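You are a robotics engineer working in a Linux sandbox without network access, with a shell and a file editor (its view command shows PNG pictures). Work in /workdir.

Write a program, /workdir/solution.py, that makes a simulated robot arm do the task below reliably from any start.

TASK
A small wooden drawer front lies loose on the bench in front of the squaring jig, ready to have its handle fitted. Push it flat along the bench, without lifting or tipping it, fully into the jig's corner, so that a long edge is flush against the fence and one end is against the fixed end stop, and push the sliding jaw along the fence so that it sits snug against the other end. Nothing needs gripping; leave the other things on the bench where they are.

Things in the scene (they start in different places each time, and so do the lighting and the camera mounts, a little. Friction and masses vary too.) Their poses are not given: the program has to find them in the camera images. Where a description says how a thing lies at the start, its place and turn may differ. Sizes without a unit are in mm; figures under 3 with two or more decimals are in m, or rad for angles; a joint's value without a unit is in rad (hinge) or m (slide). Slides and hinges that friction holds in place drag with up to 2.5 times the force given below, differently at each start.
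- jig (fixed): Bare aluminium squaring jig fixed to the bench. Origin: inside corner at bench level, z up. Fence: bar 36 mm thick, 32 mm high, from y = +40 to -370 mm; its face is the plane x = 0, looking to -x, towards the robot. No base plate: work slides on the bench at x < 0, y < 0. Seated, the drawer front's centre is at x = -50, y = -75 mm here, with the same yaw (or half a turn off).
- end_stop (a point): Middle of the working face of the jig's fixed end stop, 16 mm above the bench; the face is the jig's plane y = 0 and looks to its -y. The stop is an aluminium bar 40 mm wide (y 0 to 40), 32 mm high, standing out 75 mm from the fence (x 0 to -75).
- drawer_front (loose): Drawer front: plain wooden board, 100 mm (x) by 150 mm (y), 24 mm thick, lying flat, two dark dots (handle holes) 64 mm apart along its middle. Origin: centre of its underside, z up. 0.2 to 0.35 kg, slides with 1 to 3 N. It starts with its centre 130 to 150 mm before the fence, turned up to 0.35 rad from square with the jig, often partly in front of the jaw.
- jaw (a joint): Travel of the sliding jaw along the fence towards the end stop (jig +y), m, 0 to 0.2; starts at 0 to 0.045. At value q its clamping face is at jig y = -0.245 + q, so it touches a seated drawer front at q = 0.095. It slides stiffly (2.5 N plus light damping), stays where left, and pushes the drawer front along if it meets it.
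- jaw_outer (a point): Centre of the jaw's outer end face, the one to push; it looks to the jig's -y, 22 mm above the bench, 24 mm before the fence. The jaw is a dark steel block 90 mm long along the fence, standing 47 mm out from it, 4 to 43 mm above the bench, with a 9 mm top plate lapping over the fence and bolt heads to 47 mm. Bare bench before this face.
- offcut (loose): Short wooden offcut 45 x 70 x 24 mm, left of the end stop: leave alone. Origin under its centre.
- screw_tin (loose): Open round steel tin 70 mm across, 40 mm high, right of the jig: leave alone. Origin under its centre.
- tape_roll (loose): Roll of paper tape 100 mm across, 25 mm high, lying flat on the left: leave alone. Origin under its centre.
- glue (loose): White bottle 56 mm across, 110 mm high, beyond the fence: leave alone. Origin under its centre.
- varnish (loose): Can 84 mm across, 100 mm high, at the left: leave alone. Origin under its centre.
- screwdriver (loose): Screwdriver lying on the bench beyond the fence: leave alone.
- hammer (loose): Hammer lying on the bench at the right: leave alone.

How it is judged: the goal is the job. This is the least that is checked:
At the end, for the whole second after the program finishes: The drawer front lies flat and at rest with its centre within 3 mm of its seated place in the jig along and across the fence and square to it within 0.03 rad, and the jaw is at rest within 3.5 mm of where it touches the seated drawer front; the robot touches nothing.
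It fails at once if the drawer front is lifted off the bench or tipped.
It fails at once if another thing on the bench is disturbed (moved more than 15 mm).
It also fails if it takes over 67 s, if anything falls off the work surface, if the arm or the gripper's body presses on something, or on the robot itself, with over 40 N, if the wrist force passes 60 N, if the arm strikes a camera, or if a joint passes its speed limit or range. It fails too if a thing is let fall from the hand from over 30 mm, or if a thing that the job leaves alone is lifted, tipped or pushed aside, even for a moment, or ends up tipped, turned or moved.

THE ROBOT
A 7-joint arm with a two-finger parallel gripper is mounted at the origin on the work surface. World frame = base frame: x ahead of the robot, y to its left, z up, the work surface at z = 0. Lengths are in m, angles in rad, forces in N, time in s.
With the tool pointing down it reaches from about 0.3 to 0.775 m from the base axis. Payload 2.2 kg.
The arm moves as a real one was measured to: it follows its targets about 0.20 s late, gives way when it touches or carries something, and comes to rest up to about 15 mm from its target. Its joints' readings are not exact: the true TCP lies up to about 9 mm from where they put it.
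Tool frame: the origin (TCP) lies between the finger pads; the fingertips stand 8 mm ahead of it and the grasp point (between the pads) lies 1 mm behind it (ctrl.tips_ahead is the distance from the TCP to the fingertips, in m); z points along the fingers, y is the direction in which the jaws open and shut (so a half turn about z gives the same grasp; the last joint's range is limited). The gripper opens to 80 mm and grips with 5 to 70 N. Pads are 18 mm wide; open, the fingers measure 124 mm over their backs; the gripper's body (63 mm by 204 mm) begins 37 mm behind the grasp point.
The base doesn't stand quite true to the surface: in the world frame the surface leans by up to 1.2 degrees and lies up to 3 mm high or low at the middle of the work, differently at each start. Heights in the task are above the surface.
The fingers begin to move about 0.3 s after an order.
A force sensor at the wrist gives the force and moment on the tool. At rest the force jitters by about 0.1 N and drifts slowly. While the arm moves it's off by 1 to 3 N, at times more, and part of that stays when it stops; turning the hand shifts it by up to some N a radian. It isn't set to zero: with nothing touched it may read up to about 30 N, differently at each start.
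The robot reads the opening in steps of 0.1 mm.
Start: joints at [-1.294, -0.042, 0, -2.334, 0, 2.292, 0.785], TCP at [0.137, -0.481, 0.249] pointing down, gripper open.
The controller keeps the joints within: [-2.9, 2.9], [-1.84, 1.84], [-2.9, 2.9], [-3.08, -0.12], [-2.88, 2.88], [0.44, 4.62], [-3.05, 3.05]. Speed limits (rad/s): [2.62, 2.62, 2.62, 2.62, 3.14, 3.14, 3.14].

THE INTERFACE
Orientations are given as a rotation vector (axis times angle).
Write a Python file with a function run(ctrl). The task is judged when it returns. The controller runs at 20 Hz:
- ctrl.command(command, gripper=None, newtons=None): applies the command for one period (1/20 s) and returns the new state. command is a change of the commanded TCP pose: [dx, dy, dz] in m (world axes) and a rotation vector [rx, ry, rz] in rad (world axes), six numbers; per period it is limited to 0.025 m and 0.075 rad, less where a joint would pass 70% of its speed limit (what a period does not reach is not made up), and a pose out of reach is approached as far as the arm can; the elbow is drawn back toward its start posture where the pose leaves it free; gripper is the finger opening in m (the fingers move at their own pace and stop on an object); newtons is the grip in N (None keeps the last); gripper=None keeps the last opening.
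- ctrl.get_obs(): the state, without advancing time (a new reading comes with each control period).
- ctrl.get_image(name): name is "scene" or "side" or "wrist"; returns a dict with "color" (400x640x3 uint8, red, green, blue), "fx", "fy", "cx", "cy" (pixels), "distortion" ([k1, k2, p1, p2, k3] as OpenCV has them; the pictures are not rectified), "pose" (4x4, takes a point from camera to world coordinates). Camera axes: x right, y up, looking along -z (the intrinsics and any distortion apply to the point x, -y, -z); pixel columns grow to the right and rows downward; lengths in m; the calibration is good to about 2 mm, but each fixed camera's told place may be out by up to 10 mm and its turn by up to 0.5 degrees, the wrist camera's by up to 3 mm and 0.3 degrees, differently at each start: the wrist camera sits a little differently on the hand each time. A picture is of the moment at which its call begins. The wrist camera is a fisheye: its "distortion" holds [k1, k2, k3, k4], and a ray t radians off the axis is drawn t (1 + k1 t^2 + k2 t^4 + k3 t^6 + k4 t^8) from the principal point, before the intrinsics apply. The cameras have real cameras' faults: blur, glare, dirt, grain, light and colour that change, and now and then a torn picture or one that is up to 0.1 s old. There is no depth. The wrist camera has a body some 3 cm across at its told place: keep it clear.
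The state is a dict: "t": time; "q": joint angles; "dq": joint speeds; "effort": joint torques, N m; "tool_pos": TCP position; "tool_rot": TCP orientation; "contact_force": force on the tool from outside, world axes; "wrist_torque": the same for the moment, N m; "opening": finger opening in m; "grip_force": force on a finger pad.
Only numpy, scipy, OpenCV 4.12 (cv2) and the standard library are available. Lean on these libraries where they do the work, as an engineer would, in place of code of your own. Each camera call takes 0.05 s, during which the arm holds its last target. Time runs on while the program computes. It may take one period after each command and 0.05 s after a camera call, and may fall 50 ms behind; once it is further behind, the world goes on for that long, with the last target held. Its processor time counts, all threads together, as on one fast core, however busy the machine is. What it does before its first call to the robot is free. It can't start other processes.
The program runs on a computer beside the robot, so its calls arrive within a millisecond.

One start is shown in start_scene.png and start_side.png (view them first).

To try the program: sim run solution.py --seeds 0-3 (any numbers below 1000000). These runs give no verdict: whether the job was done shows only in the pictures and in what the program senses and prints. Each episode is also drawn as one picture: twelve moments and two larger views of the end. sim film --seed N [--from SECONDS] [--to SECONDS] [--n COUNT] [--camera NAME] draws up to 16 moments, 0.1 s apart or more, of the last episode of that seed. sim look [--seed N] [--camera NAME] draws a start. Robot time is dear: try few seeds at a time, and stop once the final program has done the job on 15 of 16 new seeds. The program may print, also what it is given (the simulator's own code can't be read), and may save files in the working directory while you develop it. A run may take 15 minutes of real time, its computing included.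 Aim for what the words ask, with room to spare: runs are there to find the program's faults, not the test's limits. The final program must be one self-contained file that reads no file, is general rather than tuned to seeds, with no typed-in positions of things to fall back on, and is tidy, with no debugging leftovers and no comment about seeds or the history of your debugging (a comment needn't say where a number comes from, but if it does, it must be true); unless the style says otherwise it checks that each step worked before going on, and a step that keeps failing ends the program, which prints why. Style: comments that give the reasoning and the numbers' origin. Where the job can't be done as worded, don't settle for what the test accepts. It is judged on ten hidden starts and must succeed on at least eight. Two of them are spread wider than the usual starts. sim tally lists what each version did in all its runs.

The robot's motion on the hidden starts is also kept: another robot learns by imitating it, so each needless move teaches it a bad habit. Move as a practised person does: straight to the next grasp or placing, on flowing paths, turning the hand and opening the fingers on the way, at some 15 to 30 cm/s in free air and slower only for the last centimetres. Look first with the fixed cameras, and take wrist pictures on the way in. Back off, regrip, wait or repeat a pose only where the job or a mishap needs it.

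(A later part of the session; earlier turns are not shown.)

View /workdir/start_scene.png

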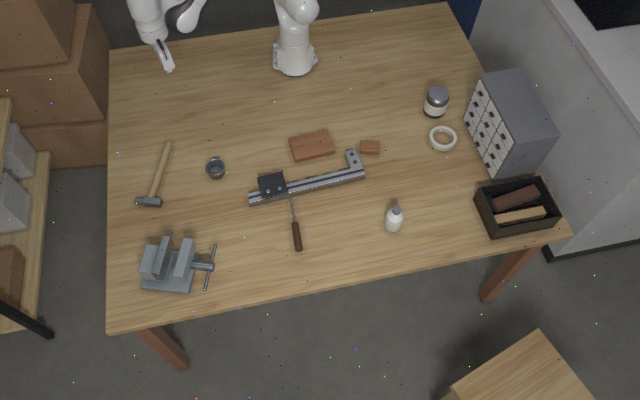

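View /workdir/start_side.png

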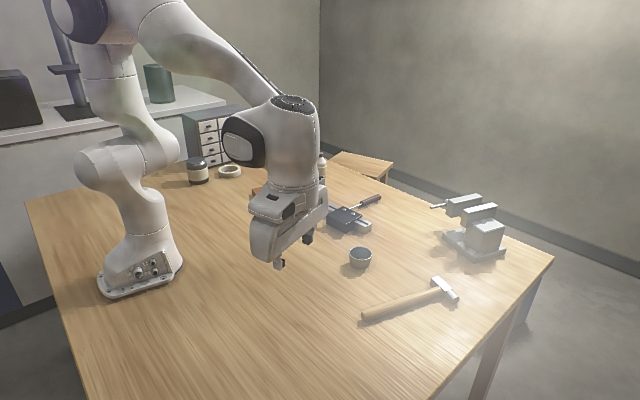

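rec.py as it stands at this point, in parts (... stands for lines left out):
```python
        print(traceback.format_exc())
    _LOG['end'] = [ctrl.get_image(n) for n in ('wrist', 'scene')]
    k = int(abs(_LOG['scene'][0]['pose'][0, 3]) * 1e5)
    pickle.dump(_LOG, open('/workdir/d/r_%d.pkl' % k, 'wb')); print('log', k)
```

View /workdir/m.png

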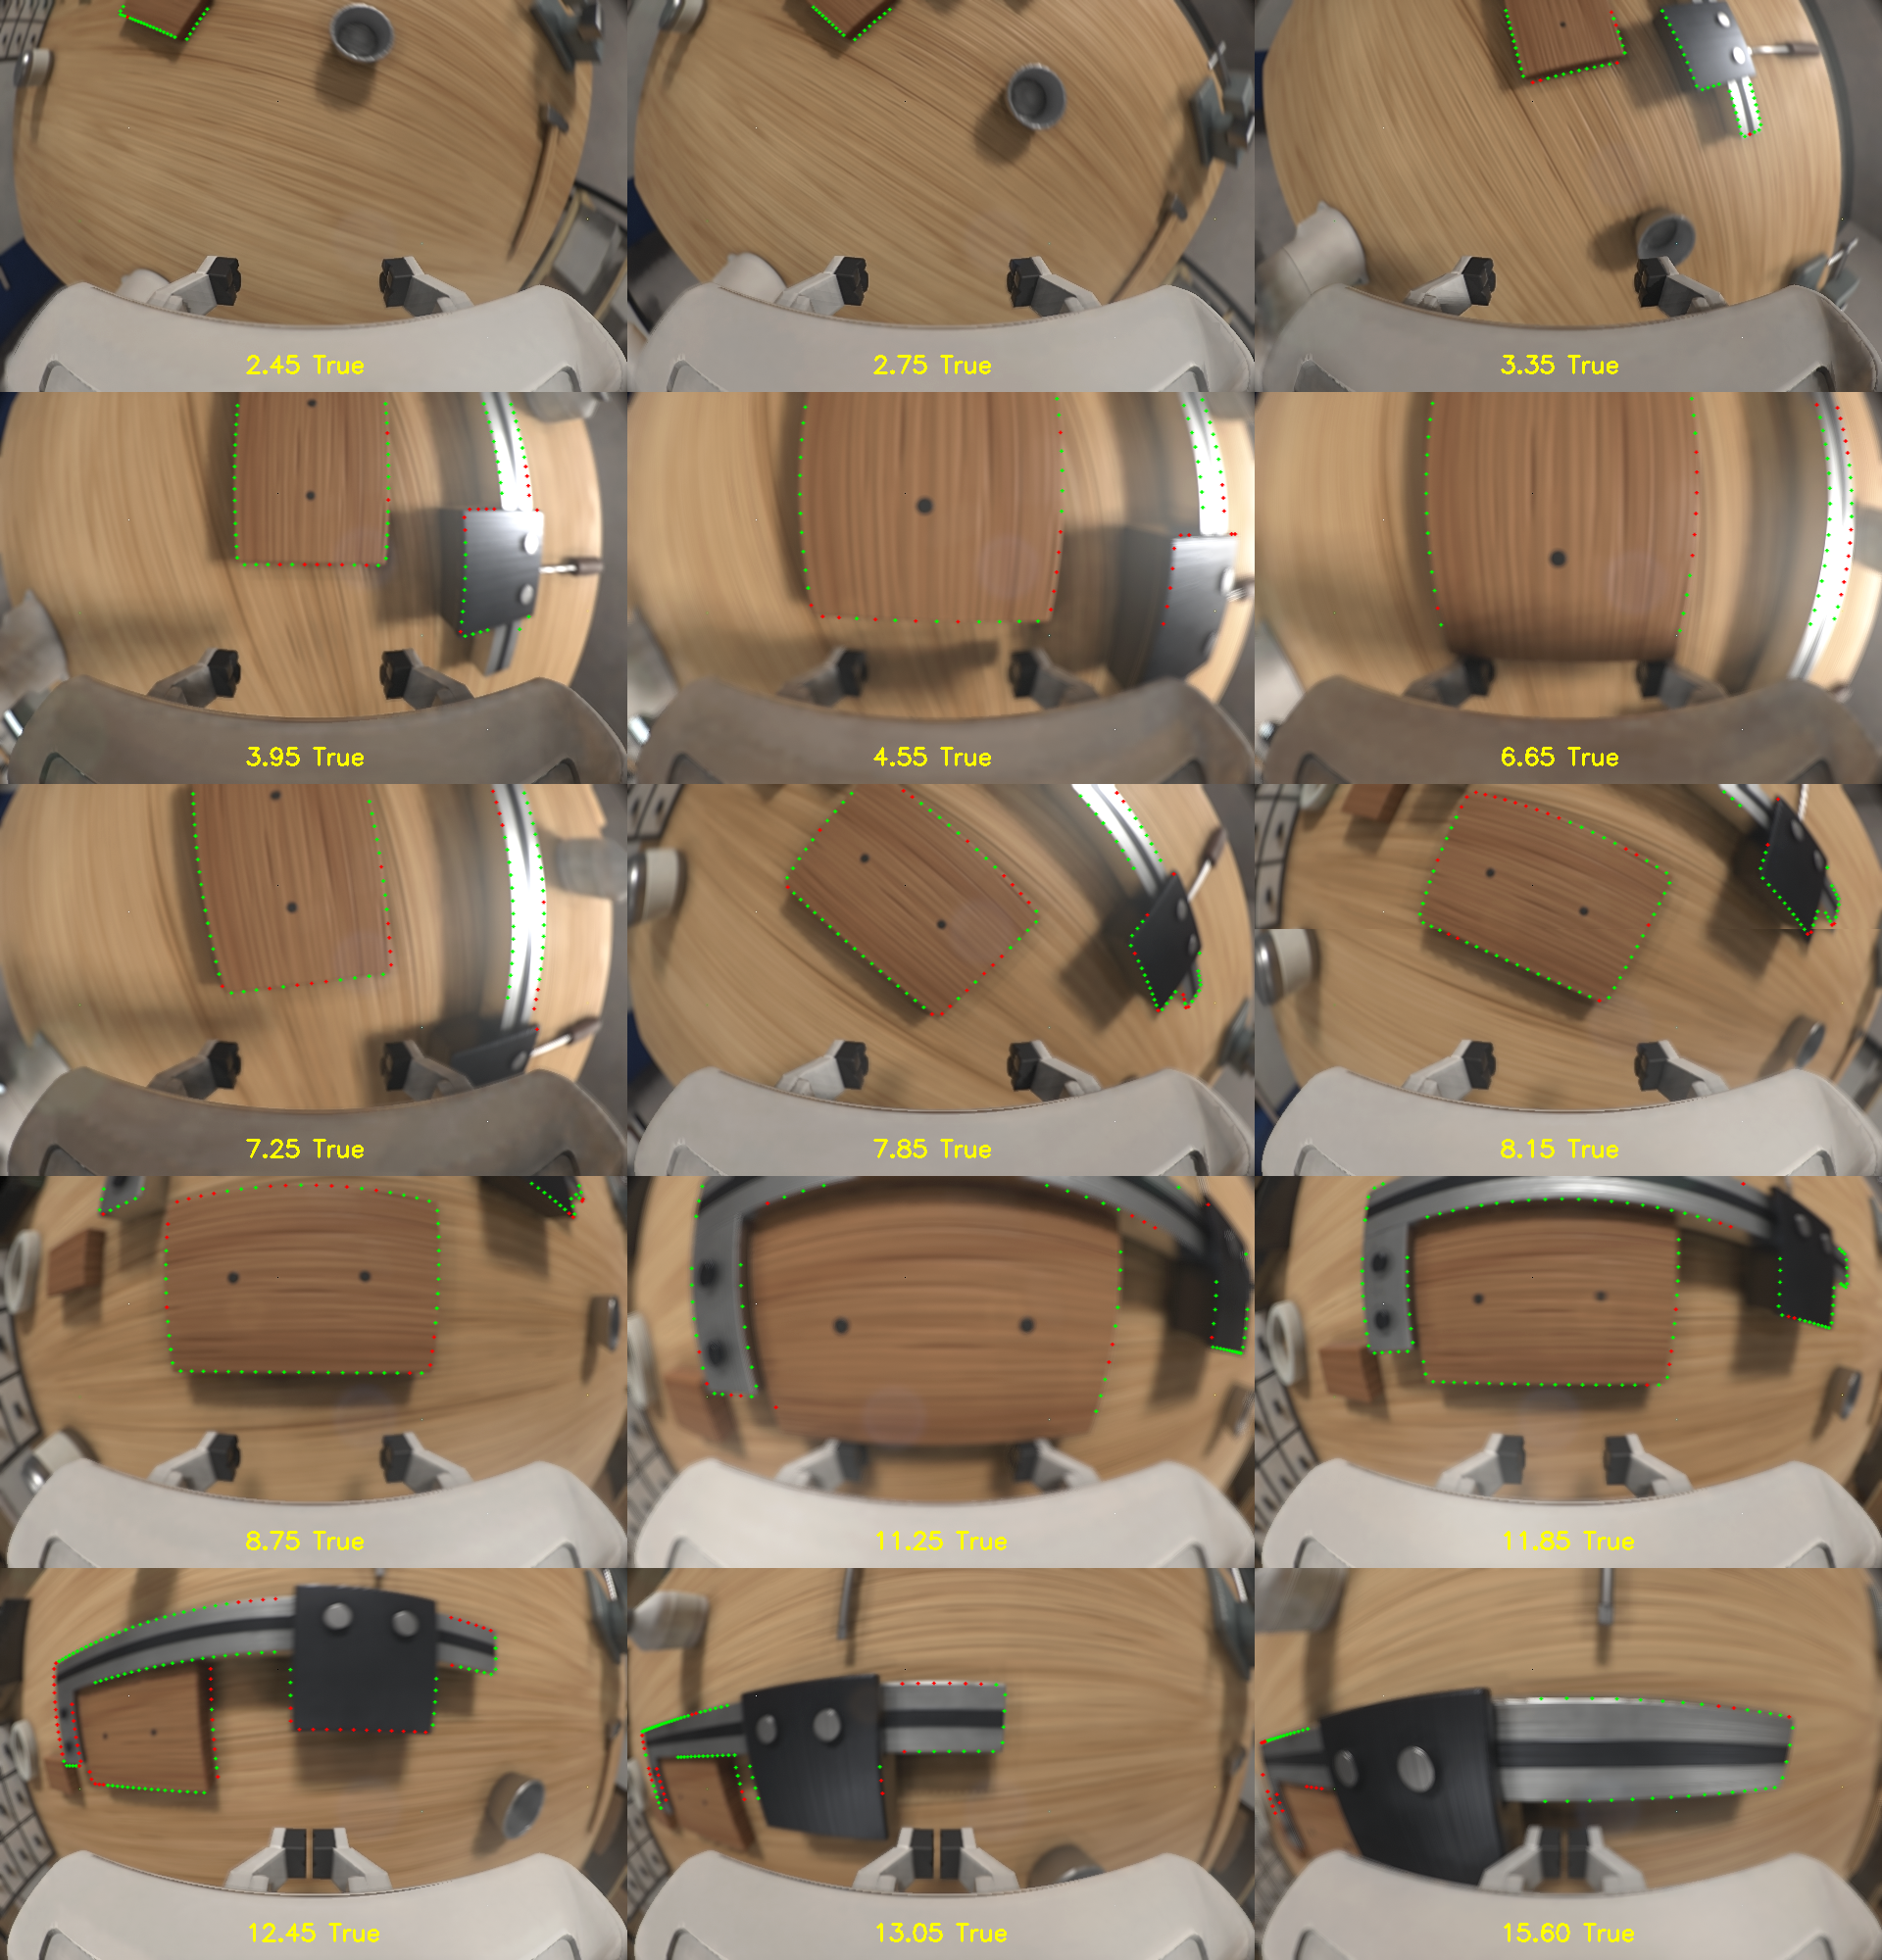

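```bash
cd /workdir; cat > solution.py <<'E'
"""Seat a drawer front in a squaring jig and close the jig's sliding jaw, by pushing alone.

1. The scene camera finds jig, jaw and board to a centimetre or two. Wrist pictures taken
   on the way to each push refine that, the bench's height included, and check the last push.
2. If the board is not yet before the gap between jaw and end stop, both open fingers push
   its end along the fence. Two contacts steer a board where one would spin it.
3. Both fingers push its long edge, slightly aslant, into the corner until the fence is felt.
4. The closed fingers push the jaw until the board is felt; the hand lifts clear and looks.
"""
from collections import Counter

import cv2
import numpy as np
from scipy.integrate import cumulative_trapezoid
from scipy.interpolate import BSpline
from scipy.ndimage import gaussian_filter1d
from scipy.spatial.transform import Rotation

cv2.setNumThreads(1)  # the time of all threads is charged, so more of them gain nothing

# ---- Dimensions from the task sheet, in m; boxes are (low corner, high corner) ----
HALF_W, HALF_L, BOARD_H = 0.050, 0.075, 0.024
# Measured against the two dots in wrist pictures, the board's outline lies about 2.5 mm
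# below its top.
BOARD = np.array([[-HALF_W, -HALF_L, 0.0], [HALF_W, HALF_L, BOARD_H - 0.0025]])
FENCE = np.array([[0.0, -0.370, 0.0], [0.036, 0.040, 0.032]])
STOP = np.array([[-0.075, 0.0, 0.0], [0.0, 0.040, 0.032]])
# At travel 0. In pictures its top plate ends just beyond the fence.
JAW = np.array([[-0.047, -0.335, 0.004], [0.038, -0.245, 0.043]])
JAW_SNUG = 0.095
# In the tool frame: the gripper's body is 63 x 204 mm and begins 38 mm behind the TCP.
HAND = np.array([[-0.032, -0.102, -0.110], [0.032, 0.102, -0.038]])
FINGER_HALF_WIDTH = 0.009  # the pads are 18 mm wide
FINGER_THICKNESS = 0.022   # (124 mm over the backs - 80 mm opening) / 2

# ---- The estimated state ----
# The jig's pose in the world as the arm's own readings have it (so it absorbs their
# error), the jaw's travel, and the board's pose in the jig frame. Three more entries
# belong to one picture: its age, and the pixels by which glare swells metal and board.
X, Y, Z, YAW, PITCH, ROLL, Q, BX, BY, BYAW, AGE, METAL_SWELL, BOARD_SWELL = range(13)
BOARD_POSE = slice(BX, BYAW + 1)


class Failure(Exception):
    """A step cannot be done; the message says why."""


def turn(angle):
    """Rotation matrix about z."""
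    c, s = np.cos(angle), np.sin(angle)
    return np.array([[c, -s, 0.0], [s, c, 0.0], [0.0, 0.0, 1.0]])


def frames(state):
    """World (rotation, origin) of the jig, the jaw and the board."""
    rot, origin = Rotation.from_euler("ZYX", state[YAW:ROLL + 1]).as_matrix(), state[:3]
    return {"jig": (rot, origin),
            "jaw": (rot, origin + rot[:, 1] * state[Q]),
            "board": (rot @ turn(state[BYAW]), origin + rot[:, :2] @ state[BX:BY + 1])}


def outline(box):
    """The corners of a box's top face, anticlockwise."""
    (x0, y0, _), (x1, y1, z) = box
    return np.array([[x0, y0, z], [x1, y0, z], [x1, y1, z], [x0, y1, z]])


# ======================================================================================
# Seeing
# ======================================================================================

def project(picture, points, fisheye):
    """Pixels of world points, and which of them are in the picture."""
    pose = picture["pose"]
    local = (points.reshape(-1, 3) - pose[:3, 3]) @ pose[:3, :3] * [1, -1, -1]
    ahead = local[:, 2] > 0.01
    local[~ahead, 2] = 0.01
    matrix = np.array([[picture["fx"], 0, picture["cx"]], [0, picture["fy"], picture["cy"]], [0, 0, 1]])
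    lens = np.asarray(picture["distortion"], float)
    if fisheye:
        pixels = cv2.fisheye.distortPoints((local[:, :2] / local[:, 2:])[None], matrix, lens[:4])
    else:
        pixels = cv2.projectPoints(local, np.zeros(3), np.zeros(3), matrix, lens)[0]
    pixels = pixels.reshape(-1, 2)
    size = np.array(picture["color"].shape[1::-1])
    inside = ahead & np.all((pixels > 6) & (pixels < size - 7), axis=1)
    return pixels.reshape(*points.shape[:-1], 2), inside.reshape(points.shape[:-1])


def colour_cues(rgb):
    """(metal, board) cues. Ratios of colours hardly change in a shadow: the metal's top
    faces are bluer than any wood, and the board is redder than the bench."""
    red, green, blue = np.moveaxis(np.log(rgb.astype(np.float32) + 6), -1, 0)  # +6 tames noise in the dark
    return blue - red, red - green


def top_view(picture, origin, yaw, xs, ys, z):
    """A fixed camera's colour cues on the level grid xs by ys of a frame, at height z,
    each taken relative to the bench (the median), which cancels the light's colour."""
    nodes = 41  # only a coarse grid is projected; the map between its nodes is smooth
    gx, gy = np.meshgrid(np.linspace(xs[0], xs[-1], nodes), np.linspace(ys[0], ys[-1], nodes), indexing="ij")
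    points = np.stack([gx, gy, np.full_like(gx, z)], -1) @ turn(yaw).T + origin
    coarse = project(picture, points, fisheye=False)[0].astype(np.float32)
    cols, rows = np.meshgrid(np.linspace(0, nodes - 1, len(ys), dtype=np.float32),
                             np.linspace(0, nodes - 1, len(xs), dtype=np.float32))
    pixels = cv2.remap(coarse, cols, rows, cv2.INTER_LINEAR, borderMode=cv2.BORDER_REPLICATE)
    rgb = cv2.remap(picture["color"], pixels, None, cv2.INTER_LINEAR, borderMode=cv2.BORDER_REPLICATE)
    return [cue - np.median(cue) for cue in colour_cues(rgb)]


def match_shape(cue, xs, ys, boxes, yaws):
    """Best (contrast, x, y, yaw) of a shape on a top view. The contrast is the cue's mean
    on the shape less its mean on a 20 mm rim, so that other things nearby do not count."""
    cell, rim, best = xs[1] - xs[0], 0.02, (-np.inf, 0.0, 0.0, 0.0)
    for yaw in yaws:
        polygons = [(outline(box) @ turn(yaw).T)[:, :2] for box in boxes]
        low, high = np.vstack(polygons).min(0) - rim, np.vstack(polygons).max(0) + rim
        shape = np.zeros(np.ceil((high - low) / cell).astype(int), np.uint8)
        for polygon in polygons:
            cv2.fillConvexPoly(shape, np.round((polygon - low)[:, ::-1] / cell * 16).astype(np.int32), 1, shift=4)
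        reach = 2 * round(rim / cell) - 1
        around = cv2.dilate(shape, np.ones((reach, reach), np.uint8)) - shape
        weights = (shape / shape.sum() - around / around.sum()).astype(np.float32)
        _, contrast, _, (col, row) = cv2.minMaxLoc(cv2.matchTemplate(cue, weights, cv2.TM_CCORR))
        best = max(best, (contrast, xs[row] - low[0], ys[col] - low[1], yaw))
    return best


def survey(picture):
    """First estimate of the state from a scene picture, or None if the things do not show."""
    # The jig: an L of metal anywhere in the arm's reach, its fence facing the robot. First
    # on a 4 mm grid (about a pixel), then finer round the best place. Cues are clipped so
    # that glints and white things do not outweigh the shape.
    origin, yaw = np.zeros(3), 0.0
    for xs, ys, yaws in ((np.arange(0.30, 0.90, 0.004), np.arange(-0.50, 0.55, 0.004), np.arange(-0.6, 0.61, 0.05)),
                         (np.arange(-0.13, 0.10, 0.002), np.arange(-0.43, 0.10, 0.002), np.arange(-0.05, 0.051, 0.01))):
        metal, _ = top_view(picture, origin, yaw, xs, ys, FENCE[1, 2])
        jig_contrast, x, y, more = match_shape(np.clip(metal, 0, 0.3), xs, ys, [FENCE, STOP], yaws)
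        origin, yaw = origin + turn(yaw) @ [x, y, 0.0], yaw + more

    # The jaw: the 90 mm along the fence where most metal stands out before it.
    xs, ys = np.arange(-0.040, -0.010, 0.002), np.arange(-0.37, -0.10, 0.001)
    metal, _ = top_view(picture, origin, yaw, xs, ys, JAW[1, 2])
    travel = ys[np.argmax(np.convolve(metal.mean(0), np.ones(90), "valid"))] - JAW[0, 1]

    # The board: a red patch before the fence. The patch includes the side faces that the
    # camera sees, so it is centred at half the board's height.
    xs, ys = np.arange(-0.30, 0.02, 0.002), np.arange(-0.38, 0.06, 0.002)
    metal, red = top_view(picture, origin, yaw, xs, ys, BOARD_H / 2)
    board_contrast, *board = match_shape(np.clip(red, -0.05, 0.2) * (metal < 0.12), xs, ys, [BOARD],
                                         np.arange(-0.7, 0.71, 0.035))
    # About half the weakest contrasts met in trial pictures.
    if jig_contrast < 0.10 or board_contrast < 0.04:
        return None
    return np.array([*origin, yaw, 0.0, 0.0, travel, *board, 0.0, 0.0, 0.0])


def hits(box, frame, pad, eye, points):
    """Which sight lines from the eye through the points meet the padded box (slab test)."""
    rot, origin = frame
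    start, rays = (eye - origin) @ rot, (points - eye) @ rot
    with np.errstate(divide="ignore", invalid="ignore"):
        a, b = (box[0] - pad - start) / rays, (box[1] + pad - start) / rays
    return np.maximum(a, b).min(1) > np.maximum(np.minimum(a, b).max(1), 0)


EDGE_PITCH = 0.008  # spacing of the points at which an edge is measured


def visible_edges(state, eye, obs):
    """Points on the edges that show clearly from the eye: a list of (part, points, outward
    directions, edge directions), each in the part's own frame."""
    world = frames(state)
    tool = (Rotation.from_rotvec(obs["tool_rot"]).as_matrix(), obs["tool_pos"])
    gap = obs["opening"] / 2
    finger = np.array([[-FINGER_HALF_WIDTH, gap, HAND[1, 2]], [FINGER_HALF_WIDTH, gap + FINGER_THICKNESS, 0.008]])
    gripper = [HAND, finger, np.sort(finger * [1, -1, 1], axis=0)]
    metal = [("jig", FENCE), ("jig", STOP), ("jaw", JAW)]
    found = []
    for part, box in metal + [("board", BOARD)]:
        rot, origin = world[part]
        corners, rows = outline(box), []
        for a, b in zip(corners, np.roll(corners, -1, axis=0)):
            length = np.linalg.norm(b - a)
            along = (b - a) / length
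            out = np.array([along[1], -along[0], 0.0])
            if box is JAW and out[0] != 0:  # only its two ends tell the jaw's travel
                continue
            points = a + np.outer(np.linspace(0.005, length - 0.005, round(length / EDGE_PITCH)), along)
            # The metal's sides mirror the bench, so its outline is that of its top. The
            # board's sides are red too: where one is seen, the outline is its foot.
            if box is BOARD and ((eye - origin) @ rot - a) @ out > 0:
                points[:, 2] = 0
            rows.append(np.hstack([points, np.tile([*out, *along], (len(points), 1))]))
        rows = np.vstack(rows)
        points = rows[:, :3] @ rot.T + origin
        clear = np.ones(len(points), bool)
        for other_part, other in metal:  # other metal, before or behind an edge, confuses it
            if other is not box:
                # Nothing stands above the jaw, so only the top faces behind it matter.
                confusing = outline(other)[[0, 2]] if box is JAW else other
                clear &= ~hits(confusing, world[other_part], 0.004, eye, points)
        for piece in gripper:
            clear &= ~hits(piece, tool, 0.004, eye, points)
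        found.append((part, rows[clear, :3], rows[clear, 3:6], rows[clear, 6:]))
    return found


def find_edges(image, pixels, normal, on_board, reach, spread=None):
    """Offset of the seen edge from each pixel along its outward normal, and whether it is
    a clear one. With `spread`, the expected size of the offset, the search is a coarse one."""
    margin = 4
    steps = np.arange(-reach - margin, reach + margin + 1)
    line = pixels[:, None] + steps[:, None] * normal[:, None]
    tangent = (normal[:, ::-1] * [1, -1])[:, None]
    rgb = np.mean([cv2.remap(image, (line + side * tangent).astype(np.float32), None, cv2.INTER_LINEAR,
                             borderMode=cv2.BORDER_REPLICATE) for side in (-3, -1.5, 0, 1.5, 3)], axis=0)
    metal, red = colour_cues(rgb)
    # Going outward the cue drops, the board's by about a third as much as the metal's.
    cue = np.where(on_board[:, None], 3 * red, metal)
    drop = np.maximum(-gaussian_filter1d(cue, 1.5, axis=1, order=1, mode="nearest"), 0)
    if spread is not None:
        # Of two good edges take the nearer rather than the stronger.
        score = (np.minimum(drop, 0.08) + 0.1 * drop) * np.exp(-0.5 * (steps / (2.5 * spread[:, None])) ** 2)
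    else:
        # Blur drags a colour ratio's edge towards the darker side, so the fine search
        # places it by the colour's own gradient.
        score = np.linalg.norm(gaussian_filter1d(rgb, 1.0, axis=1, order=1, mode="nearest"), axis=2) * np.sqrt(drop)
    best = margin + np.argmax(score[:, margin:-margin], axis=1)
    rows = np.arange(len(pixels))
    before, peak, after = (score[rows, best + k] for k in (-1, 0, 1))
    fraction = np.clip(0.5 * (before - after) / np.minimum(before - 2 * peak + after, -1e-9), -0.5, 0.5)
    return steps[best] + fraction, (drop[rows, best] > 0.015) & (peak >= np.maximum(before, after))


class Estimate:
    """The state and its covariance, kept up to date from wrist pictures by an iterated
    Kalman update on the distances between drawn and seen edges."""

    def __init__(self, state):
        self.state = state
        self.seen = Counter()  # how many pictures have lately confirmed each part
        self.last_pose = None
        self.doubt(0.004, 0.04)  # within the jig the survey is good to a scene pixel

    def doubt(self, place, angle):
        """Trust the state no more than a survey, and board and jaw to `place` and `angle`.
        The scene camera may be out by 10 mm and by 0.5 degrees at 1.8 m, the arm by 9 mm,
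        and the bench leans by up to 0.02 rad."""
        self.cov = np.diag(np.square([0.013, 0.013, 0.007, 0.015, 0.012, 0.012, place, place, place, angle, 0, 0, 0]))

    def restart(self, index, value, sigma):
        """Replace some entries of the state, as after the hand has moved the thing."""
        entries = np.arange(len(self.state))[index]
        self.state[entries] = value
        self.cov[entries, :] = self.cov[:, entries] = 0
        self.cov[entries, entries] = np.square(sigma)

    def prior(self, pose):
        """The covariance for a picture from this camera pose. The arm's error changes with
        its posture, and the camera's 3 mm and 0.3 degrees turn with the hand."""
        last = pose if self.last_pose is None else self.last_pose
        moved = np.linalg.norm(pose[:3, 3] - last[:3, 3])
        turned = Rotation.from_matrix(pose[:3, :3] @ last[:3, :3].T).magnitude()
        rise, lean = 0.0005 + 0.02 * moved, 0.001 + 0.005 * turned
        shift = rise + 0.003 * turned
        prior = self.cov.copy()
        prior[:Q, :Q] += np.diag(np.square([shift, shift, rise, lean, lean, lean]))
        return prior

    def update(self, picture, obs, velocity, spin):
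        """Fold in one wrist picture, unless it is torn, blurred or otherwise does not fit."""
        # Now and then a picture is up to 0.1 s old; glare shifts an edge by a pixel or two.
        self.restart([AGE, METAL_SWELL, BOARD_SWELL], 0.0, [0.03, 1.5, 1.0])
        edges = visible_edges(self.state, picture["pose"][:3, 3], obs)
        parts = np.repeat([edge[0] for edge in edges], [len(edge[1]) for edge in edges])
        on_board = parts == "board"

        def draw(state, outward=0.0, along=0.0):
            world = frames(state)
            points = np.vstack([(p + outward * o + along * a) @ world[part][0].T + world[part][1]
                                for part, p, o, a in edges])
            # Seen from where the camera was earlier, things lie further along its motion.
            points += state[AGE] * (velocity + np.cross(spin, points - obs["tool_pos"]))
            return project(picture, points, fisheye=True)

        if len(parts) < 15 or draw(self.state)[1].sum() < 15:
            return
        prior = self.prior(picture["pose"])
        state, information, tiny = self.state.copy(), np.linalg.inv(prior), 1e-5
        for reach, coarse in ((36, True), (12, True), (6, False), (5, False)):  # pixels to each side
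            pixels, inside = draw(state)
            tangent = (draw(state, along=tiny)[0] - pixels) / tiny
            scale = np.linalg.norm(tangent, axis=1) + 1e-9
            normal = tangent[:, ::-1] * [1, -1] / scale[:, None]
            normal *= np.sign(np.sum((draw(state, outward=tiny)[0] - pixels) * normal, axis=1))[:, None]
            # Far points crowd together in a fisheye, and then count for less than one each.
            worth = inside * np.minimum(scale * EDGE_PITCH / 6, 1) ** 2
            spread = None
            if coarse:  # the fine steps are too small to change the slopes
                slopes = np.column_stack([np.sum((draw(state + tiny * e)[0] - pixels) * normal, axis=1) / tiny
                                          for e in np.eye(len(state))[:METAL_SWELL]] + [~on_board, on_board])
                spread = np.sqrt(np.einsum("ij,jk,ik->i", slopes, prior, slopes)) + 3
            pixels = pixels + normal * (slopes[:, METAL_SWELL:] @ state[METAL_SWELL:])[:, None]
            offset, clear = find_edges(picture["color"], pixels, normal, on_board, reach, spread)
            step = np.zeros(len(state))
            for width in np.geomspace(reach, max(reach / 6, 1.5), 6):  # narrowing weights shed false edges
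                # A point is trusted to 2 pixels only, because neighbours share their errors.
                weight = worth * clear / (1 + ((offset - slopes @ step) / width) ** 2) / 2.0 ** 2
                hessian = information + slopes.T @ (slopes * weight[:, None])
                step = np.linalg.solve(hessian, slopes.T @ (weight * offset) + information @ (self.state - state))
            state = state + step

        agree = worth * (clear & (np.abs(offset - slopes @ step) < 2.5))
        board_astray = worth[on_board].sum() > 10 and agree[on_board].sum() < 0.45 * worth[on_board].sum()
        if board_astray or agree.sum() < max(15, 0.55 * worth.sum()):
            return
        self.state, self.cov, self.last_pose = state, np.linalg.inv(hessian), picture["pose"]
        self.seen.update(part for part in ("jig", "jaw", "board") if agree[parts == part].sum() > 4)


# ======================================================================================
# Moving
# ======================================================================================

PERIOD = 0.05
FREE_SPEED = 0.25     # m/s through free air
PUSH_SPEED = 0.07     # m/s behind a sliding part; friction stops it within a millimetre
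TOUCH_SPEED = 0.025   # m/s over the last millimetres before a hard stop
ACCELERATION = 0.5    # m/s^2
YAW_ARM = 0.22        # m of path that a radian of turn counts for: under 1.2 rad/s, which the
                      # limit of 0.075 rad a period allows even with pictures in between
SMOOTHING = 14.0      # rad/s, of the critically damped filter that rounds the path's corners
PICTURE_PAUSE = 0.24  # s between wrist pictures, each of which holds the target for a period

# Modified Denavit-Hartenberg rows (a, d, alpha) of a Franka arm, the last out to the TCP;
# they reproduce this arm's TCP readings to a millimetre.
LINKS = [(0, 0.333, 0), (0, 0, -np.pi / 2), (0, 0.316, np.pi / 2), (0.0825, 0, np.pi / 2),
         (-0.0825, 0.384, -np.pi / 2), (0, 0, np.pi / 2), (0.088, 0.2104, np.pi / 2)]
# Rounded from fits to recorded free moves: after a dead time, a joint trails its target
# by LAG * speed + INERTIA * acceleration + FRICTION * sign(speed).
DEAD_TIME = 0.08
JOINT_LAG = np.array([0.11, 0.20, 0.11, 0.19, 0.18, 0.23, 0.15])
JOINT_INERTIA = np.array([0.010, 0.013, 0.008, 0.006, 0.003, 0.002, 0.004])
JOINT_FRICTION = np.array([0.004, 0.010, 0.003, 0.009, 0.016, 0.012, 0.020])
# Feedback on what is left. The dead time makes the arm swing at a gain of 1.5; this is a third.
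GAIN, INTEGRAL_GAIN = 0.5, 2.0
TRIM_LIMIT = np.repeat([0.012, 0.04], 3)  # m and rad: about the most that friction holds back


def jacobian(q):
    """TCP velocity and spin (6 rows, world axes) per joint speed."""
    rot, point, axes, origins = np.eye(3), np.zeros(3), [], []
    for (a, d, alpha), angle in zip(LINKS, q):
        point = point + a * rot[:, 0]
        rot = rot @ Rotation.from_euler("XZ", [alpha, angle]).as_matrix()
        point = point + d * rot[:, 2]
        axes.append(rot[:, 2])
        origins.append(point)
    return np.vstack([np.cross(axes, point - np.array(origins)).T, np.transpose(axes)])


def hand_down(yaw):
    """The tool pointing down, with its x axis (the camera's side) towards yaw."""
    return Rotation.from_euler("ZX", [yaw, np.pi])


def curve(points):
    """Dense samples of the smooth curve that the control points (x, y, z, yaw) span."""
    degree = min(3, len(points) - 1)
    knots = np.r_[np.zeros(degree), np.linspace(0, 1, len(points) - degree + 1), np.ones(degree)]
    return BSpline(knots, np.array(points), degree)(np.linspace(0, 1, 80))


def slowing(distance):
    """The speed from which TOUCH_SPEED is reached over the distance. It brakes at half the
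    acceleration, since braking happens near things."""
    return np.sqrt(TOUCH_SPEED ** 2 + ACCELERATION * max(distance, 0))


class Arm:
    """Follows paths of fingertip poses (x, y, z, yaw), taking wrist pictures on the way."""

    def __init__(self, ctrl, estimate):
        self.ctrl, self.estimate = ctrl, estimate
        self.steady = estimate.state.copy()  # the estimate, smoothed for steering by
        self.obs = ctrl.get_obs()
        self.sent = self.obs["tool_pos"].copy(), Rotation.from_rotvec(self.obs["tool_rot"])
        axis = self.sent[1].apply([1, 0, 0])
        self.goal = self.due = np.r_[self.tips(), np.arctan2(axis[1], axis[0])]  # due: the goal, filtered
        self.rate = self.recent_speed = np.zeros(4)
        self.trim = np.zeros(6)
        self.opening = None
        self.next_picture = 0.0

    def tips(self):
        """Measured place of the point between the fingertips."""
        return self.obs["tool_pos"] + Rotation.from_rotvec(self.obs["tool_rot"]).apply([0, 0, self.ctrl.tips_ahead])

    def to_world(self, poses):
        """Poses (x, y, z, yaw) from the jig frame to the world."""
        poses = np.atleast_2d(poses)
        rot, origin = frames(self.steady)["jig"]
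        return np.column_stack([poses[:, :3] @ rot.T + origin, poses[:, 3] + self.steady[YAW]])

    def to_jig(self, pose):
        """One pose from the world to the jig frame."""
        rot, origin = frames(self.steady)["jig"]
        return np.r_[(pose[:3] - origin) @ rot, pose[3] - self.steady[YAW]]

    def here(self):
        """The fingertips' pose in the jig frame."""
        return self.to_jig(np.r_[self.tips(), self.due[3]])

    def picture_due(self):
        return self.obs["t"] >= self.next_picture

    def step(self, goal, look=False, yielding=None):
        """One control period towards the goal, and with `look` a wrist picture after it.

        Left alone the arm trails by centimetres and sticks up to 15 mm off, too much for a
        24 mm board. So the target leads by what the joints will trail, and the rest is fed
        back, except along `yielding`, where a contact is meant to hold the hand back."""
        span = 2 * PERIOD if look else PERIOD  # the arm holds this target through the picture
        expected = self.due - DEAD_TIME * self.recent_speed
        error = np.r_[expected[:3] - self.tips(),
                      (hand_down(expected[3]) * Rotation.from_rotvec(self.obs["tool_rot"]).inv()).as_rotvec()]
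        if yielding is not None:
            error[:3] -= yielding * (error[:3] @ yielding)
        self.trim = np.clip(self.trim + INTEGRAL_GAIN * span * error, -TRIM_LIMIT, TRIM_LIMIT)

        due, rate, tick = self.due, self.rate, 0.005
        for _ in range(round(span / tick)):
            rate = rate + tick * SMOOTHING * (SMOOTHING * (goal - due) - 2 * rate)
            due = due + tick * rate
        middle, speed, speeding = (due + self.due) / 2, (due - self.due) / span, (rate - self.rate) / span
        self.goal, self.due, self.rate, self.recent_speed = goal, due, rate, speed

        jac = jacobian(self.obs["q"])
        to_joints = np.linalg.pinv(jac)[:, [0, 1, 2, 5]]
        dq = to_joints @ speed
        lead = jac @ (JOINT_LAG * dq + JOINT_INERTIA * (to_joints @ speeding) + JOINT_FRICTION * np.tanh(dq / 0.03))
        offset = lead + self.trim + GAIN * error
        shift = middle[:3] + [0, 0, self.ctrl.tips_ahead] + offset[:3] - self.sent[0]
        swing = (Rotation.from_rotvec(offset[3:]) * hand_down(middle[3]) * self.sent[1].inv()).as_rotvec()
        # Keep within the controller's limits per period, so that `sent` stays its true target.
        shift *= min(1.0, 0.024 / (np.linalg.norm(shift) + 1e-12))
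        swing *= min(1.0, 0.074 / (np.linalg.norm(swing) + 1e-12))
        self.sent = self.sent[0] + shift, Rotation.from_rotvec(swing) * self.sent[1]
        # 40 N holds the fingers in place against twice the hardest push.
        self.obs = self.ctrl.command(np.r_[shift, swing], gripper=self.opening, newtons=40)
        if look:
            self.next_picture = self.obs["t"] + PICTURE_PAUSE
            self.estimate.update(self.ctrl.get_image("wrist"), self.obs, *np.split(jac @ self.obs["dq"], 2))
            self.obs = self.ctrl.get_obs()
        self.steady += 0.25 * (self.estimate.state - self.steady)

    def follow(self, route, speed, watch=lambda: False, yielding=None):
        """Run along route() at up to speed(), taking pictures while watch(), and yield after
        each step. All three are asked afresh each time, so the path bends to the newest estimate."""
        index, pace = 0.0, 0.0
        while True:
            path = route()
            nodes = np.arange(len(path))
            lengths = np.linalg.norm(np.diff(path, axis=0) * [1, 1, 1, YAW_ARM], axis=1)
            run_up = np.r_[0, np.cumsum(lengths + 1e-9)]
            done = np.interp(index, nodes, run_up)
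            look = self.picture_due() and watch()
            span = 2 * PERIOD if look else PERIOD
            pace = min(speed(), pace + ACCELERATION * span, slowing(run_up[-1] - done))
            done += pace * span
            index = np.interp(done, run_up, nodes)
            self.step(np.array([np.interp(index, nodes, column) for column in path.T]), look, yielding)
            yield
            if done >= run_up[-1]:
                return

    def travel(self, waypoints, go_on=lambda: True):
        """Fly a smooth curve from here by waypoints() (jig frame) while go_on(); True on arrival."""
        start, force = self.goal, self.obs["contact_force"]
        near = lambda: self.here()[1] > FENCE[0, 1] - 0.12  # from further off the camera sees nothing of the job
        for _ in self.follow(lambda: curve([start, *self.to_world(waypoints())]), lambda: FREE_SPEED, near):
            # The reading wanders with the hand's motion and turn, so compare it with its recent past.
            jolt = self.obs["contact_force"] - force
            force = force + 0.1 * jolt
            if np.linalg.norm(jolt) > 15:
                self.halt()
                raise Failure("the hand met something in free air")
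            if not go_on():
                return False
        return True

    def hold(self, waypoint, until, seconds, watch=True):
        """Make for waypoint() (jig frame) until until() holds or the time is up; True if it held."""
        deadline = self.obs["t"] + seconds
        while not until():
            if self.obs["t"] > deadline:
                return False
            self.step(self.to_world(waypoint())[0], look=watch and self.picture_due())
        return True

    def halt(self):
        """Make the present place the goal, which takes the load off a contact."""
        self.goal = self.due = np.r_[self.tips(), self.due[3]]
        self.rate = self.recent_speed = np.zeros(4)


# ======================================================================================
# The job. Poses from here on are in the jig frame.
# ======================================================================================

PUSH_HEIGHT = 0.013   # fingertips at about half the board's height: room above and below
CROSS_HEIGHT = 0.10   # top of the arch between pushes: twice the jaw's 47 mm, and a good view
STANDOFF = 0.014      # room between fingers and part on the way down
SPREAD = 0.068        # opening at which both fingertips still bear on the board's 100 mm end
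STOP_GAP = 0.012      # room left to the end stop while the board passes its tip
# The tightest turn that two fingers can give the board: if it bears on its corners, 90 mm
# from its centre, fingers 40 mm off the centre line turn it on (90 mm)^2 / 40 mm; plus 10%.
TURN_RADIUS = 0.22
SLANT = 0.35          # rad off the edge's normal that it is pushed at most; needs a friction of 0.37
OVERTRAVEL = 0.05     # how far the target may run past a hard stop; the arm gives about 2 mm a newton
# The jaw is pushed with the back of a closed finger, so the hand need not turn again. The
# fingers widen above their tips, so these are held high, against the jaw's top 16 mm.
JAW_OPENING, JAW_HEIGHT = 0.003, 0.027
JAW_REACH = 0.014     # from between the fingertips to where that finger touches, found by touch
ALONG, ACROSS = np.pi / 2, 0.0  # the directions of a push: along the fence, and towards it


def behind(board, side, gap=0.0):
    """Hand pose with both fingers `gap` behind the board, to push it ALONG or ACROSS."""
    x, y, yaw = board
    back = (HALF_L if side == ALONG else HALF_W) + FINGER_HALF_WIDTH + gap
    return np.array([x - back * np.cos(yaw + side), y - back * np.sin(yaw + side), PUSH_HEIGHT, yaw + side])


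def behind_jaw(travel):
    """Hand pose against the jaw's outer face, 18 mm clear of the fence."""
    return np.array([-0.027, JAW[0, 1] + travel - JAW_REACH, JAW_HEIGHT, 0.0])


def raised(pose, z):
    return np.array([pose[0], pose[1], z, pose[3]])


def half_span(yaw):
    """Half of the room that the turned board takes along the fence."""
    return HALF_L * np.cos(yaw) + HALF_W * np.abs(np.sin(yaw))


def squaring(yaw, run, radius):
    """The board's yaw along a push that turns it square with the jig."""
    return np.sign(yaw) * np.maximum(abs(yaw) - run / radius, 0)


def track_along(board):
    """Board poses, each 2 mm, of a push along the fence. It is steered like a cart."""
    run = np.arange(0, 0.30, 0.002)
    yaw = squaring(board[2], run, TURN_RADIUS)
    shift = cumulative_trapezoid([-np.sin(yaw), np.cos(yaw)], run, initial=0)
    return np.column_stack([shift.T + board[:2], yaw])


def track_across(board):
    """Board poses, each 2 mm, of the push into the corner: squared on the way, clear of the
    stop until 10 mm past its tip, then bearing towards it, with 3 mm extra to be sure to touch."""
    pitch, distance = 0.002, max(-HALF_W - board[0], 0.002)
    run = np.arange(0, distance + OVERTRAVEL, pitch)
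    xs, yaws = board[0] + run, squaring(board[2], run, min(TURN_RADIUS, distance / (abs(board[2]) + 1e-9)))
    wanted = -half_span(yaws) - np.interp(xs, [STOP[0, 0] - HALF_W + 0.010, -HALF_W], [STOP_GAP, -0.003])
    ys = [board[1]]
    for x, y, yaw in zip(xs[1:], wanted[1:], yaws[1:]):
        sideways = np.clip(y - ys[-1], pitch * np.tan(yaw - SLANT), pitch * np.tan(yaw + SLANT))
        ys.append(ys[-1] + sideways * (x <= -HALF_W))
    return np.column_stack([xs, ys, yaws])


def way_in(state):
    """For the push into the corner: (least room to the jaw, least room at the stop's tip,
    distance from the stop that would remain)."""
    track = track_across(state[BOARD_POSE])
    corners = outline(BOARD)
    rim = np.linspace(corners, np.roll(corners, 1, axis=0), 40).reshape(-1, 3)
    x, y, _ = np.vstack([rim @ turn(yaw).T + [bx, by, 0] for bx, by, yaw in track if bx <= -HALF_W + 0.01]).T
    to_jaw = y[x > JAW[0, 0] - 0.003].min(initial=0.0) - (JAW[1, 1] + state[Q])
    entering = state[BX] < STOP[0, 0] - HALF_W + 0.010
    to_stop = -y[(np.abs(x - STOP[0, 0]) < 0.003) & entering].max(initial=-np.inf)
    return to_jaw, to_stop, -HALF_L - track[-1, 1]


class Job:
    def __init__(self, ctrl):
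        for _ in range(5):  # a picture may be spoilt
            state = survey(ctrl.get_image("scene"))
            if state is not None:
                break
        else:
            raise Failure("the scene camera does not show the jig and the drawer front")
        self.estimate = Estimate(state)
        self.arm = Arm(ctrl, self.estimate)

    def confirmed(self, *parts):
        """Whether two pictures since the last push have shown each of the parts."""
        return all(self.estimate.seen[part] >= 2 for part in parts)

    def look_again(self, pose, parts):
        """The pictures on the way did not confirm the parts: search more widely from the pose."""
        self.arm.travel(lambda: [pose])
        for place, angle in ((0.006, 0.06), (0.015, 0.15), (0.025, 0.25)):
            self.estimate.doubt(place, angle)
            if self.arm.hold(lambda: pose, lambda: self.confirmed(*parts), 1.5):
                return
        raise Failure("the wrist camera does not find the " + " and ".join(parts))

    def lift_off(self):
        """Waypoints that take the fingers straight up if they are down among the things."""
        start = self.arm.to_jig(self.arm.goal)
        return [raised(start, 0.05), raised(start, CROSS_HEIGHT)] if start[2] < 0.06 else []

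    def approach(self, target, opening, part):
        """In one arch, leave the last contact and come down at target(). The fingers do not
        go below 50 mm before the wrist camera has confirmed the part."""
        arm = self.arm
        arm.opening = opening
        # The first flight stays high until it is nearly there, over the tin and with a wide view.
        before = self.lift_off()
        cruise = lambda: before or [raised(target(), 0.17) - [0.03, 0.06, 0, 0]]
        descent = lambda: [raised(target(), CROSS_HEIGHT), raised(target(), 0.05), target()]
        low = lambda: arm.rate[2] < 0 and arm.to_jig(arm.goal)[2] < 0.05
        if not arm.travel(lambda: cruise() + descent(), go_on=lambda: self.confirmed(part) or not low()):
            self.look_again(raised(target(), 0.13), [part])
            arm.travel(descent)
        # Usually the fingers are already this close, and the push follows without a pause.
        if not arm.hold(target, lambda: np.linalg.norm((arm.here() - target())[:3]) < 0.005, 2.0):
            raise Failure("the fingers do not reach their place behind the " + part)

    def push(self, path, side, home, limit, press=None):
        """Push along the path until the fingertips' coordinate in that direction is `home` or,
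        with `press`, until about there the force has risen by that much over the sliding force.
        Gives up at `limit` newtons. Returns (whether it got home, the pose at the end)."""
        arm, heading = self.arm, turn(side)[:, 0]
        direction = frames(arm.steady)["jig"][0] @ heading
        route = np.vstack([arm.goal, arm.to_world(path)])
        zero, sliding, pressed, done = arm.obs["contact_force"], [0.0], 0, False
        to_go = lambda: home - arm.here()[:3] @ heading
        # Slow down 14 mm early, which is about how far the hand runs behind its goal.
        speed = lambda: min(PUSH_SPEED, slowing(to_go() - 0.014))
        for _ in arm.follow(lambda: route, speed, yielding=direction):
            force = (zero - arm.obs["contact_force"]) @ direction
            if press is None:
                done = to_go() < 0.004  # it runs on about that far while stopping
            elif to_go() > 0.007:       # further off than the estimate can be wrong
                sliding.append(force)
            else:
                # Two readings in a row, so that the knock of first contact does not count.
                pressed = pressed + 1 if force > np.median(sliding[-8:]) + press else 0
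                done = pressed >= 2
            if done or force > limit:
                break

        # Draw back level before anything else: fingers that rose while pressing would lift the board.
        arm.halt()
        end = arm.here()
        clear = end - STANDOFF * np.r_[heading, 0.0]
        if not arm.hold(lambda: clear, lambda: (end - arm.here())[:3] @ heading > 0.004, 2.0, watch=False):
            raise Failure("the fingers do not come free after a push")
        self.estimate.seen.clear()
        return done, end

    def line_up(self):
        """Push the board's end until it lies before the gap between jaw and stop."""
        arm = self.arm
        self.approach(lambda: behind(arm.steady[BOARD_POSE], ALONG, STANDOFF), SPREAD, "board")
        track = track_along(arm.steady[BOARD_POSE])
        last = np.searchsorted(track[:, 1] + half_span(track[:, 2]), -STOP_GAP)
        path = np.array([behind(pose, ALONG) for pose in track[:last + 20]])
        # The board slides with 3 N at most and the sensor errs by 3 N, so 12 N is an obstacle.
        done, _ = self.push(path, ALONG, path[last, 1], limit=12)
        if not done:
            raise Failure("the drawer front jammed on its way along the fence")
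        self.estimate.restart(BOARD_POSE, track[last], [0.006, 0.004, 0.06])

    def seat(self):
        """Push the board into the corner. False if, seen from close by, its way is not free."""
        arm = self.arm
        self.approach(lambda: behind(arm.steady[BOARD_POSE], ACROSS, STANDOFF), SPREAD, "board")
        to_jaw, to_stop, _ = way_in(arm.steady)
        if to_stop < 0:
            raise Failure("the drawer front lies in front of the end stop's tip")
        if to_jaw < 0.002 and arm.steady[BX] < JAW[0, 0] - HALF_W:
            return False
        track = track_across(arm.steady[BOARD_POSE])
        path = np.array([behind(pose, ACROSS) for pose in track])
        _, end = self.push(path, ACROSS, -2 * HALF_W - FINGER_HALF_WIDTH, limit=14, press=4)
        board = np.minimum([end[0] + FINGER_HALF_WIDTH + HALF_W, end[1]], [-HALF_W, -HALF_L])
        self.estimate.restart(BOARD_POSE, [*board, 0.0], [0.004, 0.005, 0.03])
        return True

    def close_jaw(self):
        """Push the jaw home. False if the pictures on the way show the board off the fence."""
        arm = self.arm
        self.approach(lambda: behind_jaw(arm.steady[Q] - STANDOFF), JAW_OPENING, "jaw")
        if not self.on_fence():
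            return False
        path = np.linspace(behind_jaw(arm.steady[Q]), behind_jaw(JAW_SNUG + OVERTRAVEL), 40)
        # The jaw drags with up to 6.3 N. The 6 N on top are twice what the board slides with,
        # so a board short of the stop is carried on to it.
        _, end = self.push(path, ALONG, behind_jaw(JAW_SNUG)[1], limit=22, press=6)
        self.estimate.restart(Q, min(end[1] - behind_jaw(0.0)[1], JAW_SNUG), 0.005)
        self.estimate.restart(BOARD_POSE, [-HALF_W, -HALF_L, 0.0], [0.004, 0.005, 0.03])
        return True

    def withdraw(self):
        """Lift clear, to where the camera has jaw, board and stop in view."""
        arm, parts = self.arm, ["jig", "board", "jaw"]
        view, up = np.array([-0.06, -0.19, 0.11, 0.0]), self.lift_off()
        arm.travel(lambda: up + [view])
        arrived = lambda: np.linalg.norm(arm.rate[:3]) < 0.01
        if not arm.hold(lambda: view, lambda: arrived() and self.confirmed(*parts), 1.5):
            self.look_again(view, parts)

    # The tolerances below lie between the pictures' error and the job's 3 mm, 0.03 rad and 3.5 mm.
    def on_fence(self):
        x, _, yaw = self.estimate.state[BOARD_POSE]
        return x > -HALF_W - 0.0025 and abs(yaw) < 0.027

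    def clamped(self):
        state = self.estimate.state
        return state[BY] > -HALF_L - 0.0025 and state[Q] > JAW_SNUG - 0.003

    def needs_lining_up(self):
        """Whether the board is still outside the gap and one push would not take it into the corner."""
        state = self.estimate.state
        to_jaw, _, short = way_in(state)
        return state[BX] < JAW[0, 0] - HALF_W and (to_jaw < 0.010 or short > 0)

    def run(self):
        """One pass normally does it. A step that the pictures show undone is done again."""
        for _ in range(3):  # a pass takes under 20 s of the 67 allowed
            if not self.on_fence():
                if self.needs_lining_up():
                    self.line_up()
                if not self.seat():
                    continue
            if not self.close_jaw():
                continue
            self.withdraw()
            if self.on_fence() and self.clamped():
                return
        raise Failure("after three passes the drawer front is still not seated and clamped")


def run(ctrl):
    try:
        job = Job(ctrl)
        job.run()
    except Failure as reason:
        print("Stopped:", reason)
        return
    x, y, yaw = job.estimate.state[BOARD_POSE]
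    print(f"Seated: as seen, the drawer front is {1000 * (x + HALF_W):+.1f}, {1000 * (y + HALF_L):+.1f} mm and "
          f"{yaw:+.3f} rad from its place, the jaw {1000 * (job.estimate.state[Q] - JAW_SNUG):+.1f} mm from snug.")
E
cat > rec.py <<'E'

import pickle, os, traceback
_run = run
_upd = Estimate.update
_LOG = {'cmd': [], 'upd': [], 'scene': []}
_J = {}
def _u(self, picture, obs, velocity, spin):
    s0, c0, lp = self.state.copy(), self.cov.copy(), self.last_pose
    self.dbg = None
    _upd(self, picture, obs, velocity, spin)
    _LOG['upd'].append(dict(im=picture, o=obs, v=velocity, w=spin, s0=s0, c0=c0, lp=lp, s=self.state.copy(), c=self.cov, r=dict(self.seen) if self.last_pose is not lp else {}, dbg=self.dbg))
Estimate.update = _u
_st = Arm.step
def _s(self, goal, look=False, yielding=None):
    _st(self, goal, look, yielding)
    _LOG['cmd'].append((self.obs, self.due, self.sent[0], self.steady.copy(), yielding is not None))
Arm.step = _s
_sv = survey
def survey(p):
    _LOG['scene'].append(p); return _sv(p)
_push = Job.push
_P = []
def _p(self, path, side, home, limit, press=None):
    _J['j'] = self; t0 = self.arm.obs['t']; s = self.arm.steady.copy(); h = self.arm.here(); n = len(_LOG['cmd']); seen = dict(self.estimate.seen)
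    r = _push(self, path, side, home, limit, press)
    z = [self.arm.to_jig(np.r_[c[0]['tool_pos'], 0])[2] * 1e3 - 8 for c in _LOG['cmd'][n:]]
    _P.append((s, h))
    print('push %.1f-%.1f' % (t0, self.arm.obs['t']), (s[:10] * 1e3).round(1).tolist(), list(seen.values()), r[0], 'to_go %.1f' % ((home - r[1][:3] @ turn(side)[:, 0]) * 1e3), 'z %.1f..%.1f' % (min(z), max(z)))
    return r
Job.push = _p
_la = Job.look_again
def _l(self, *a): print('LOOK AGAIN', self.arm.obs['t'], a); _la(self, *a)
Job.look_again = _l
def touch():
    job = _J['j']; arm = job.arm; job.estimate.update = lambda *a: None; arm.opening = SPREAD
    for s, h in _P[-2::-1]:
        job.estimate.state = s.copy(); up = job.lift_off()
        arm.travel(lambda: up + [raised(h, .1), raised(h, .05), raised(h, .02)])
        arm.hold(lambda: raised(h, .02), lambda: False, .4, watch=False); f = arm.obs['contact_force'][2]
        route = arm.to_world([raised(h, .02), raised(h, -.02)])
        for _ in arm.follow(lambda: route, lambda: .015):
            if arm.obs['contact_force'][2] - f > 4: break
        print('TOUCH z %.1f' % (arm.here()[2] * 1e3)); arm.halt()
    arm.travel(job.lift_off)
def run(ctrl):
    try:
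        _run(ctrl)
        _LOG['end'] = [ctrl.get_image(n) for n in ('wrist', 'scene')]
        if TOUCH: touch()
    except Exception:
        print(traceback.format_exc())
    k = int(abs(_LOG['scene'][0]['pose'][0, 3]) * 1e5)
    pickle.dump(_LOG, open('/workdir/d/r_%d.pkl' % k, 'wb')); print('log', k, 'pictures', sum(bool(u['r']) for u in _LOG['upd']), '/', sum(bool(u['dbg']) for u in _LOG['upd']))
E
cat > mk.py <<'E'
import sys
s=open('solution.py').read()
s=s.replace("        board_astray =","        self.dbg = (draw(state)[0], inside, agree > 0, pixels + normal * offset[:, None], clear, state.copy())\n        board_astray =")
open('vis.py','w').write(s)
s=s.replace("    # About half the weakest","    print('contrast %.2f %.3f' % (jig_contrast, board_contrast), np.round([travel, *board], 3))\n    # About half the weakest")
open('dev.py','w').write(s+open('rec.py').read()+'TOUCH=%s\n'%(len(sys.argv)>1))
E
python3 mk.py t; sim run dev.py --seeds 2-4
```

```text
seed 2: ran (11.15 s)
  peaks (forces smoothed over 0.04 s; joint_speed as a share of its limit): {'wrist_N': 2.13, 'joint_speed': 0.43}
  printed:
    contrast 0.21 0.052 [ 0.028 -0.132 -0.169 -0.175]
    push 4.5-6.7 [679.5, 224.1, 3.1, -100.4, -19.4, -3.1, 28.6, -137.0, -168.9, -146.7] [6, 5, 3] True to_go 1.7 z 12.3..15.3
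    Stopped: the drawer front lies in front of the end stop's tip
    Traceback (most recent call last):
      File "/workdir/dev.py", line 812, in run
        if TOUCH: touch()
                  ~~~~~^^
      File "/workdir/dev.py", line 807, in touch
        arm.travel(job.lift_off)
        ~~~~~~~~~~^^^^^^^^^^^^^^
      File "/workdir/dev.py", line 484, in travel
        for _ in self.follow(lambda: curve([start, *self.to_world(waypoints())]), lambda: FREE_SPEED, near):
                 ~~~~~~~~~~~^^^^^^^^^^^^^^^^^^^^^^^^^^^^^^^^^^^^^^^^^^^^^^^^^^^^^^^^^^^^^^^^^^^^^^^^^^^^^^^
      File "/workdir/dev.py", line 465, in follow
        path = route()
      File "/workdir/dev.py", line 484, in <lambda>
        for _ in self.follow(lambda: curve([start, *self.to_world(waypoints())]), lambda: FREE_SPEED, near):
                                                    ~~~~~~~~~~~~~^^^^^^^^^^^^^
      File "/workdir/dev.py", line 406, in to_world
        return np.column_stack([poses[:, :3] @ rot.T + origin, poses[:, 3] + self.steady[YAW]])
                                ~~~~~~~~~~~~~^~~~~~~
    ValueError: matmul: Input operand 1 has a mismatch in its core dimension 0, with gufunc signature (n?,k),(k,m?)->(n?,m?) (size 3 is different from 0)
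    
    log 146192 pictures 15 / 16
seed 3: ran (11.1 s)
  peaks (forces smoothed over 0.04 s; joint_speed as a share of its limit): {'wrist_N': 1.65, 'joint_speed': 0.43}
  printed:
    contrast 0.22 0.072 [ 0.007 -0.138 -0.141  0.175]
    push 4.8-6.6 [684.7, 180.7, 1.3, 33.9, -30.6, -14.5, 5.4, -142.3, -139.5, 161.5] [8, 7, 3] True to_go 2.7 z 10.6..15.6
    Stopped: the drawer front lies in front of the end stop's tip
    Traceback (most recent call last):
      File "/workdir/dev.py", line 812, in run
        if TOUCH: touch()
                  ~~~~~^^
      File "/workdir/dev.py", line 807, in touch
        arm.travel(job.lift_off)
        ~~~~~~~~~~^^^^^^^^^^^^^^
      File "/workdir/dev.py", line 484, in travel
        for _ in self.follow(lambda: curve([start, *self.to_world(waypoints())]), lambda: FREE_SPEED, near):
                 ~~~~~~~~~~~^^^^^^^^^^^^^^^^^^^^^^^^^^^^^^^^^^^^^^^^^^^^^^^^^^^^^^^^^^^^^^^^^^^^^^^^^^^^^^^
      File "/workdir/dev.py", line 465, in follow
        path = route()
      File "/workdir/dev.py", line 484, in <lambda>
        for _ in self.follow(lambda: curve([start, *self.to_world(waypoints())]), lambda: FREE_SPEED, near):
                                                    ~~~~~~~~~~~~~^^^^^^^^^^^^^
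      File "/workdir/dev.py", line 406, in to_world
        return np.column_stack([poses[:, :3] @ rot.T + origin, poses[:, 3] + self.steady[YAW]])
                                ~~~~~~~~~~~~~^~~~~~~
    ValueError: matmul: Input operand 1 has a mismatch in its core dimension 0, with gufunc signature (n?,k),(k,m?)->(n?,m?) (size 3 is different from 0)
    
    log 143824 pictures 17 / 18
seed 4: ran (5.15 s)
  peaks (forces smoothed over 0.04 s; joint_speed as a share of its limit): {'wrist_N': 1.08, 'joint_speed': 0.28}
  printed:
    contrast 0.20 0.069 [ 0.026 -0.143 -0.108  0.28 ]
    Stopped: the drawer front lies in front of the end stop's tip
    Traceback (most recent call last):
      File "/workdir/dev.py", line 812, in run
        if TOUCH: touch()
                  ~~~~~^^
      File "/workdir/dev.py", line 798, in touch
        job = _J['j']; arm = job.arm; job.estimate.update = lambda *a: None; arm.opening = SPREAD
              ~~^^^^^
    KeyError: 'j'
    
    log 148209 pictures 8 / 8
seed 2 drawn, picture: /workdir/pics/film_15_2.png
seed 3 drawn, picture: /workdir/pics/film_15_3.png
seed 4 drawn, picture: /workdir/pics/film_15_4.png
3 run
```

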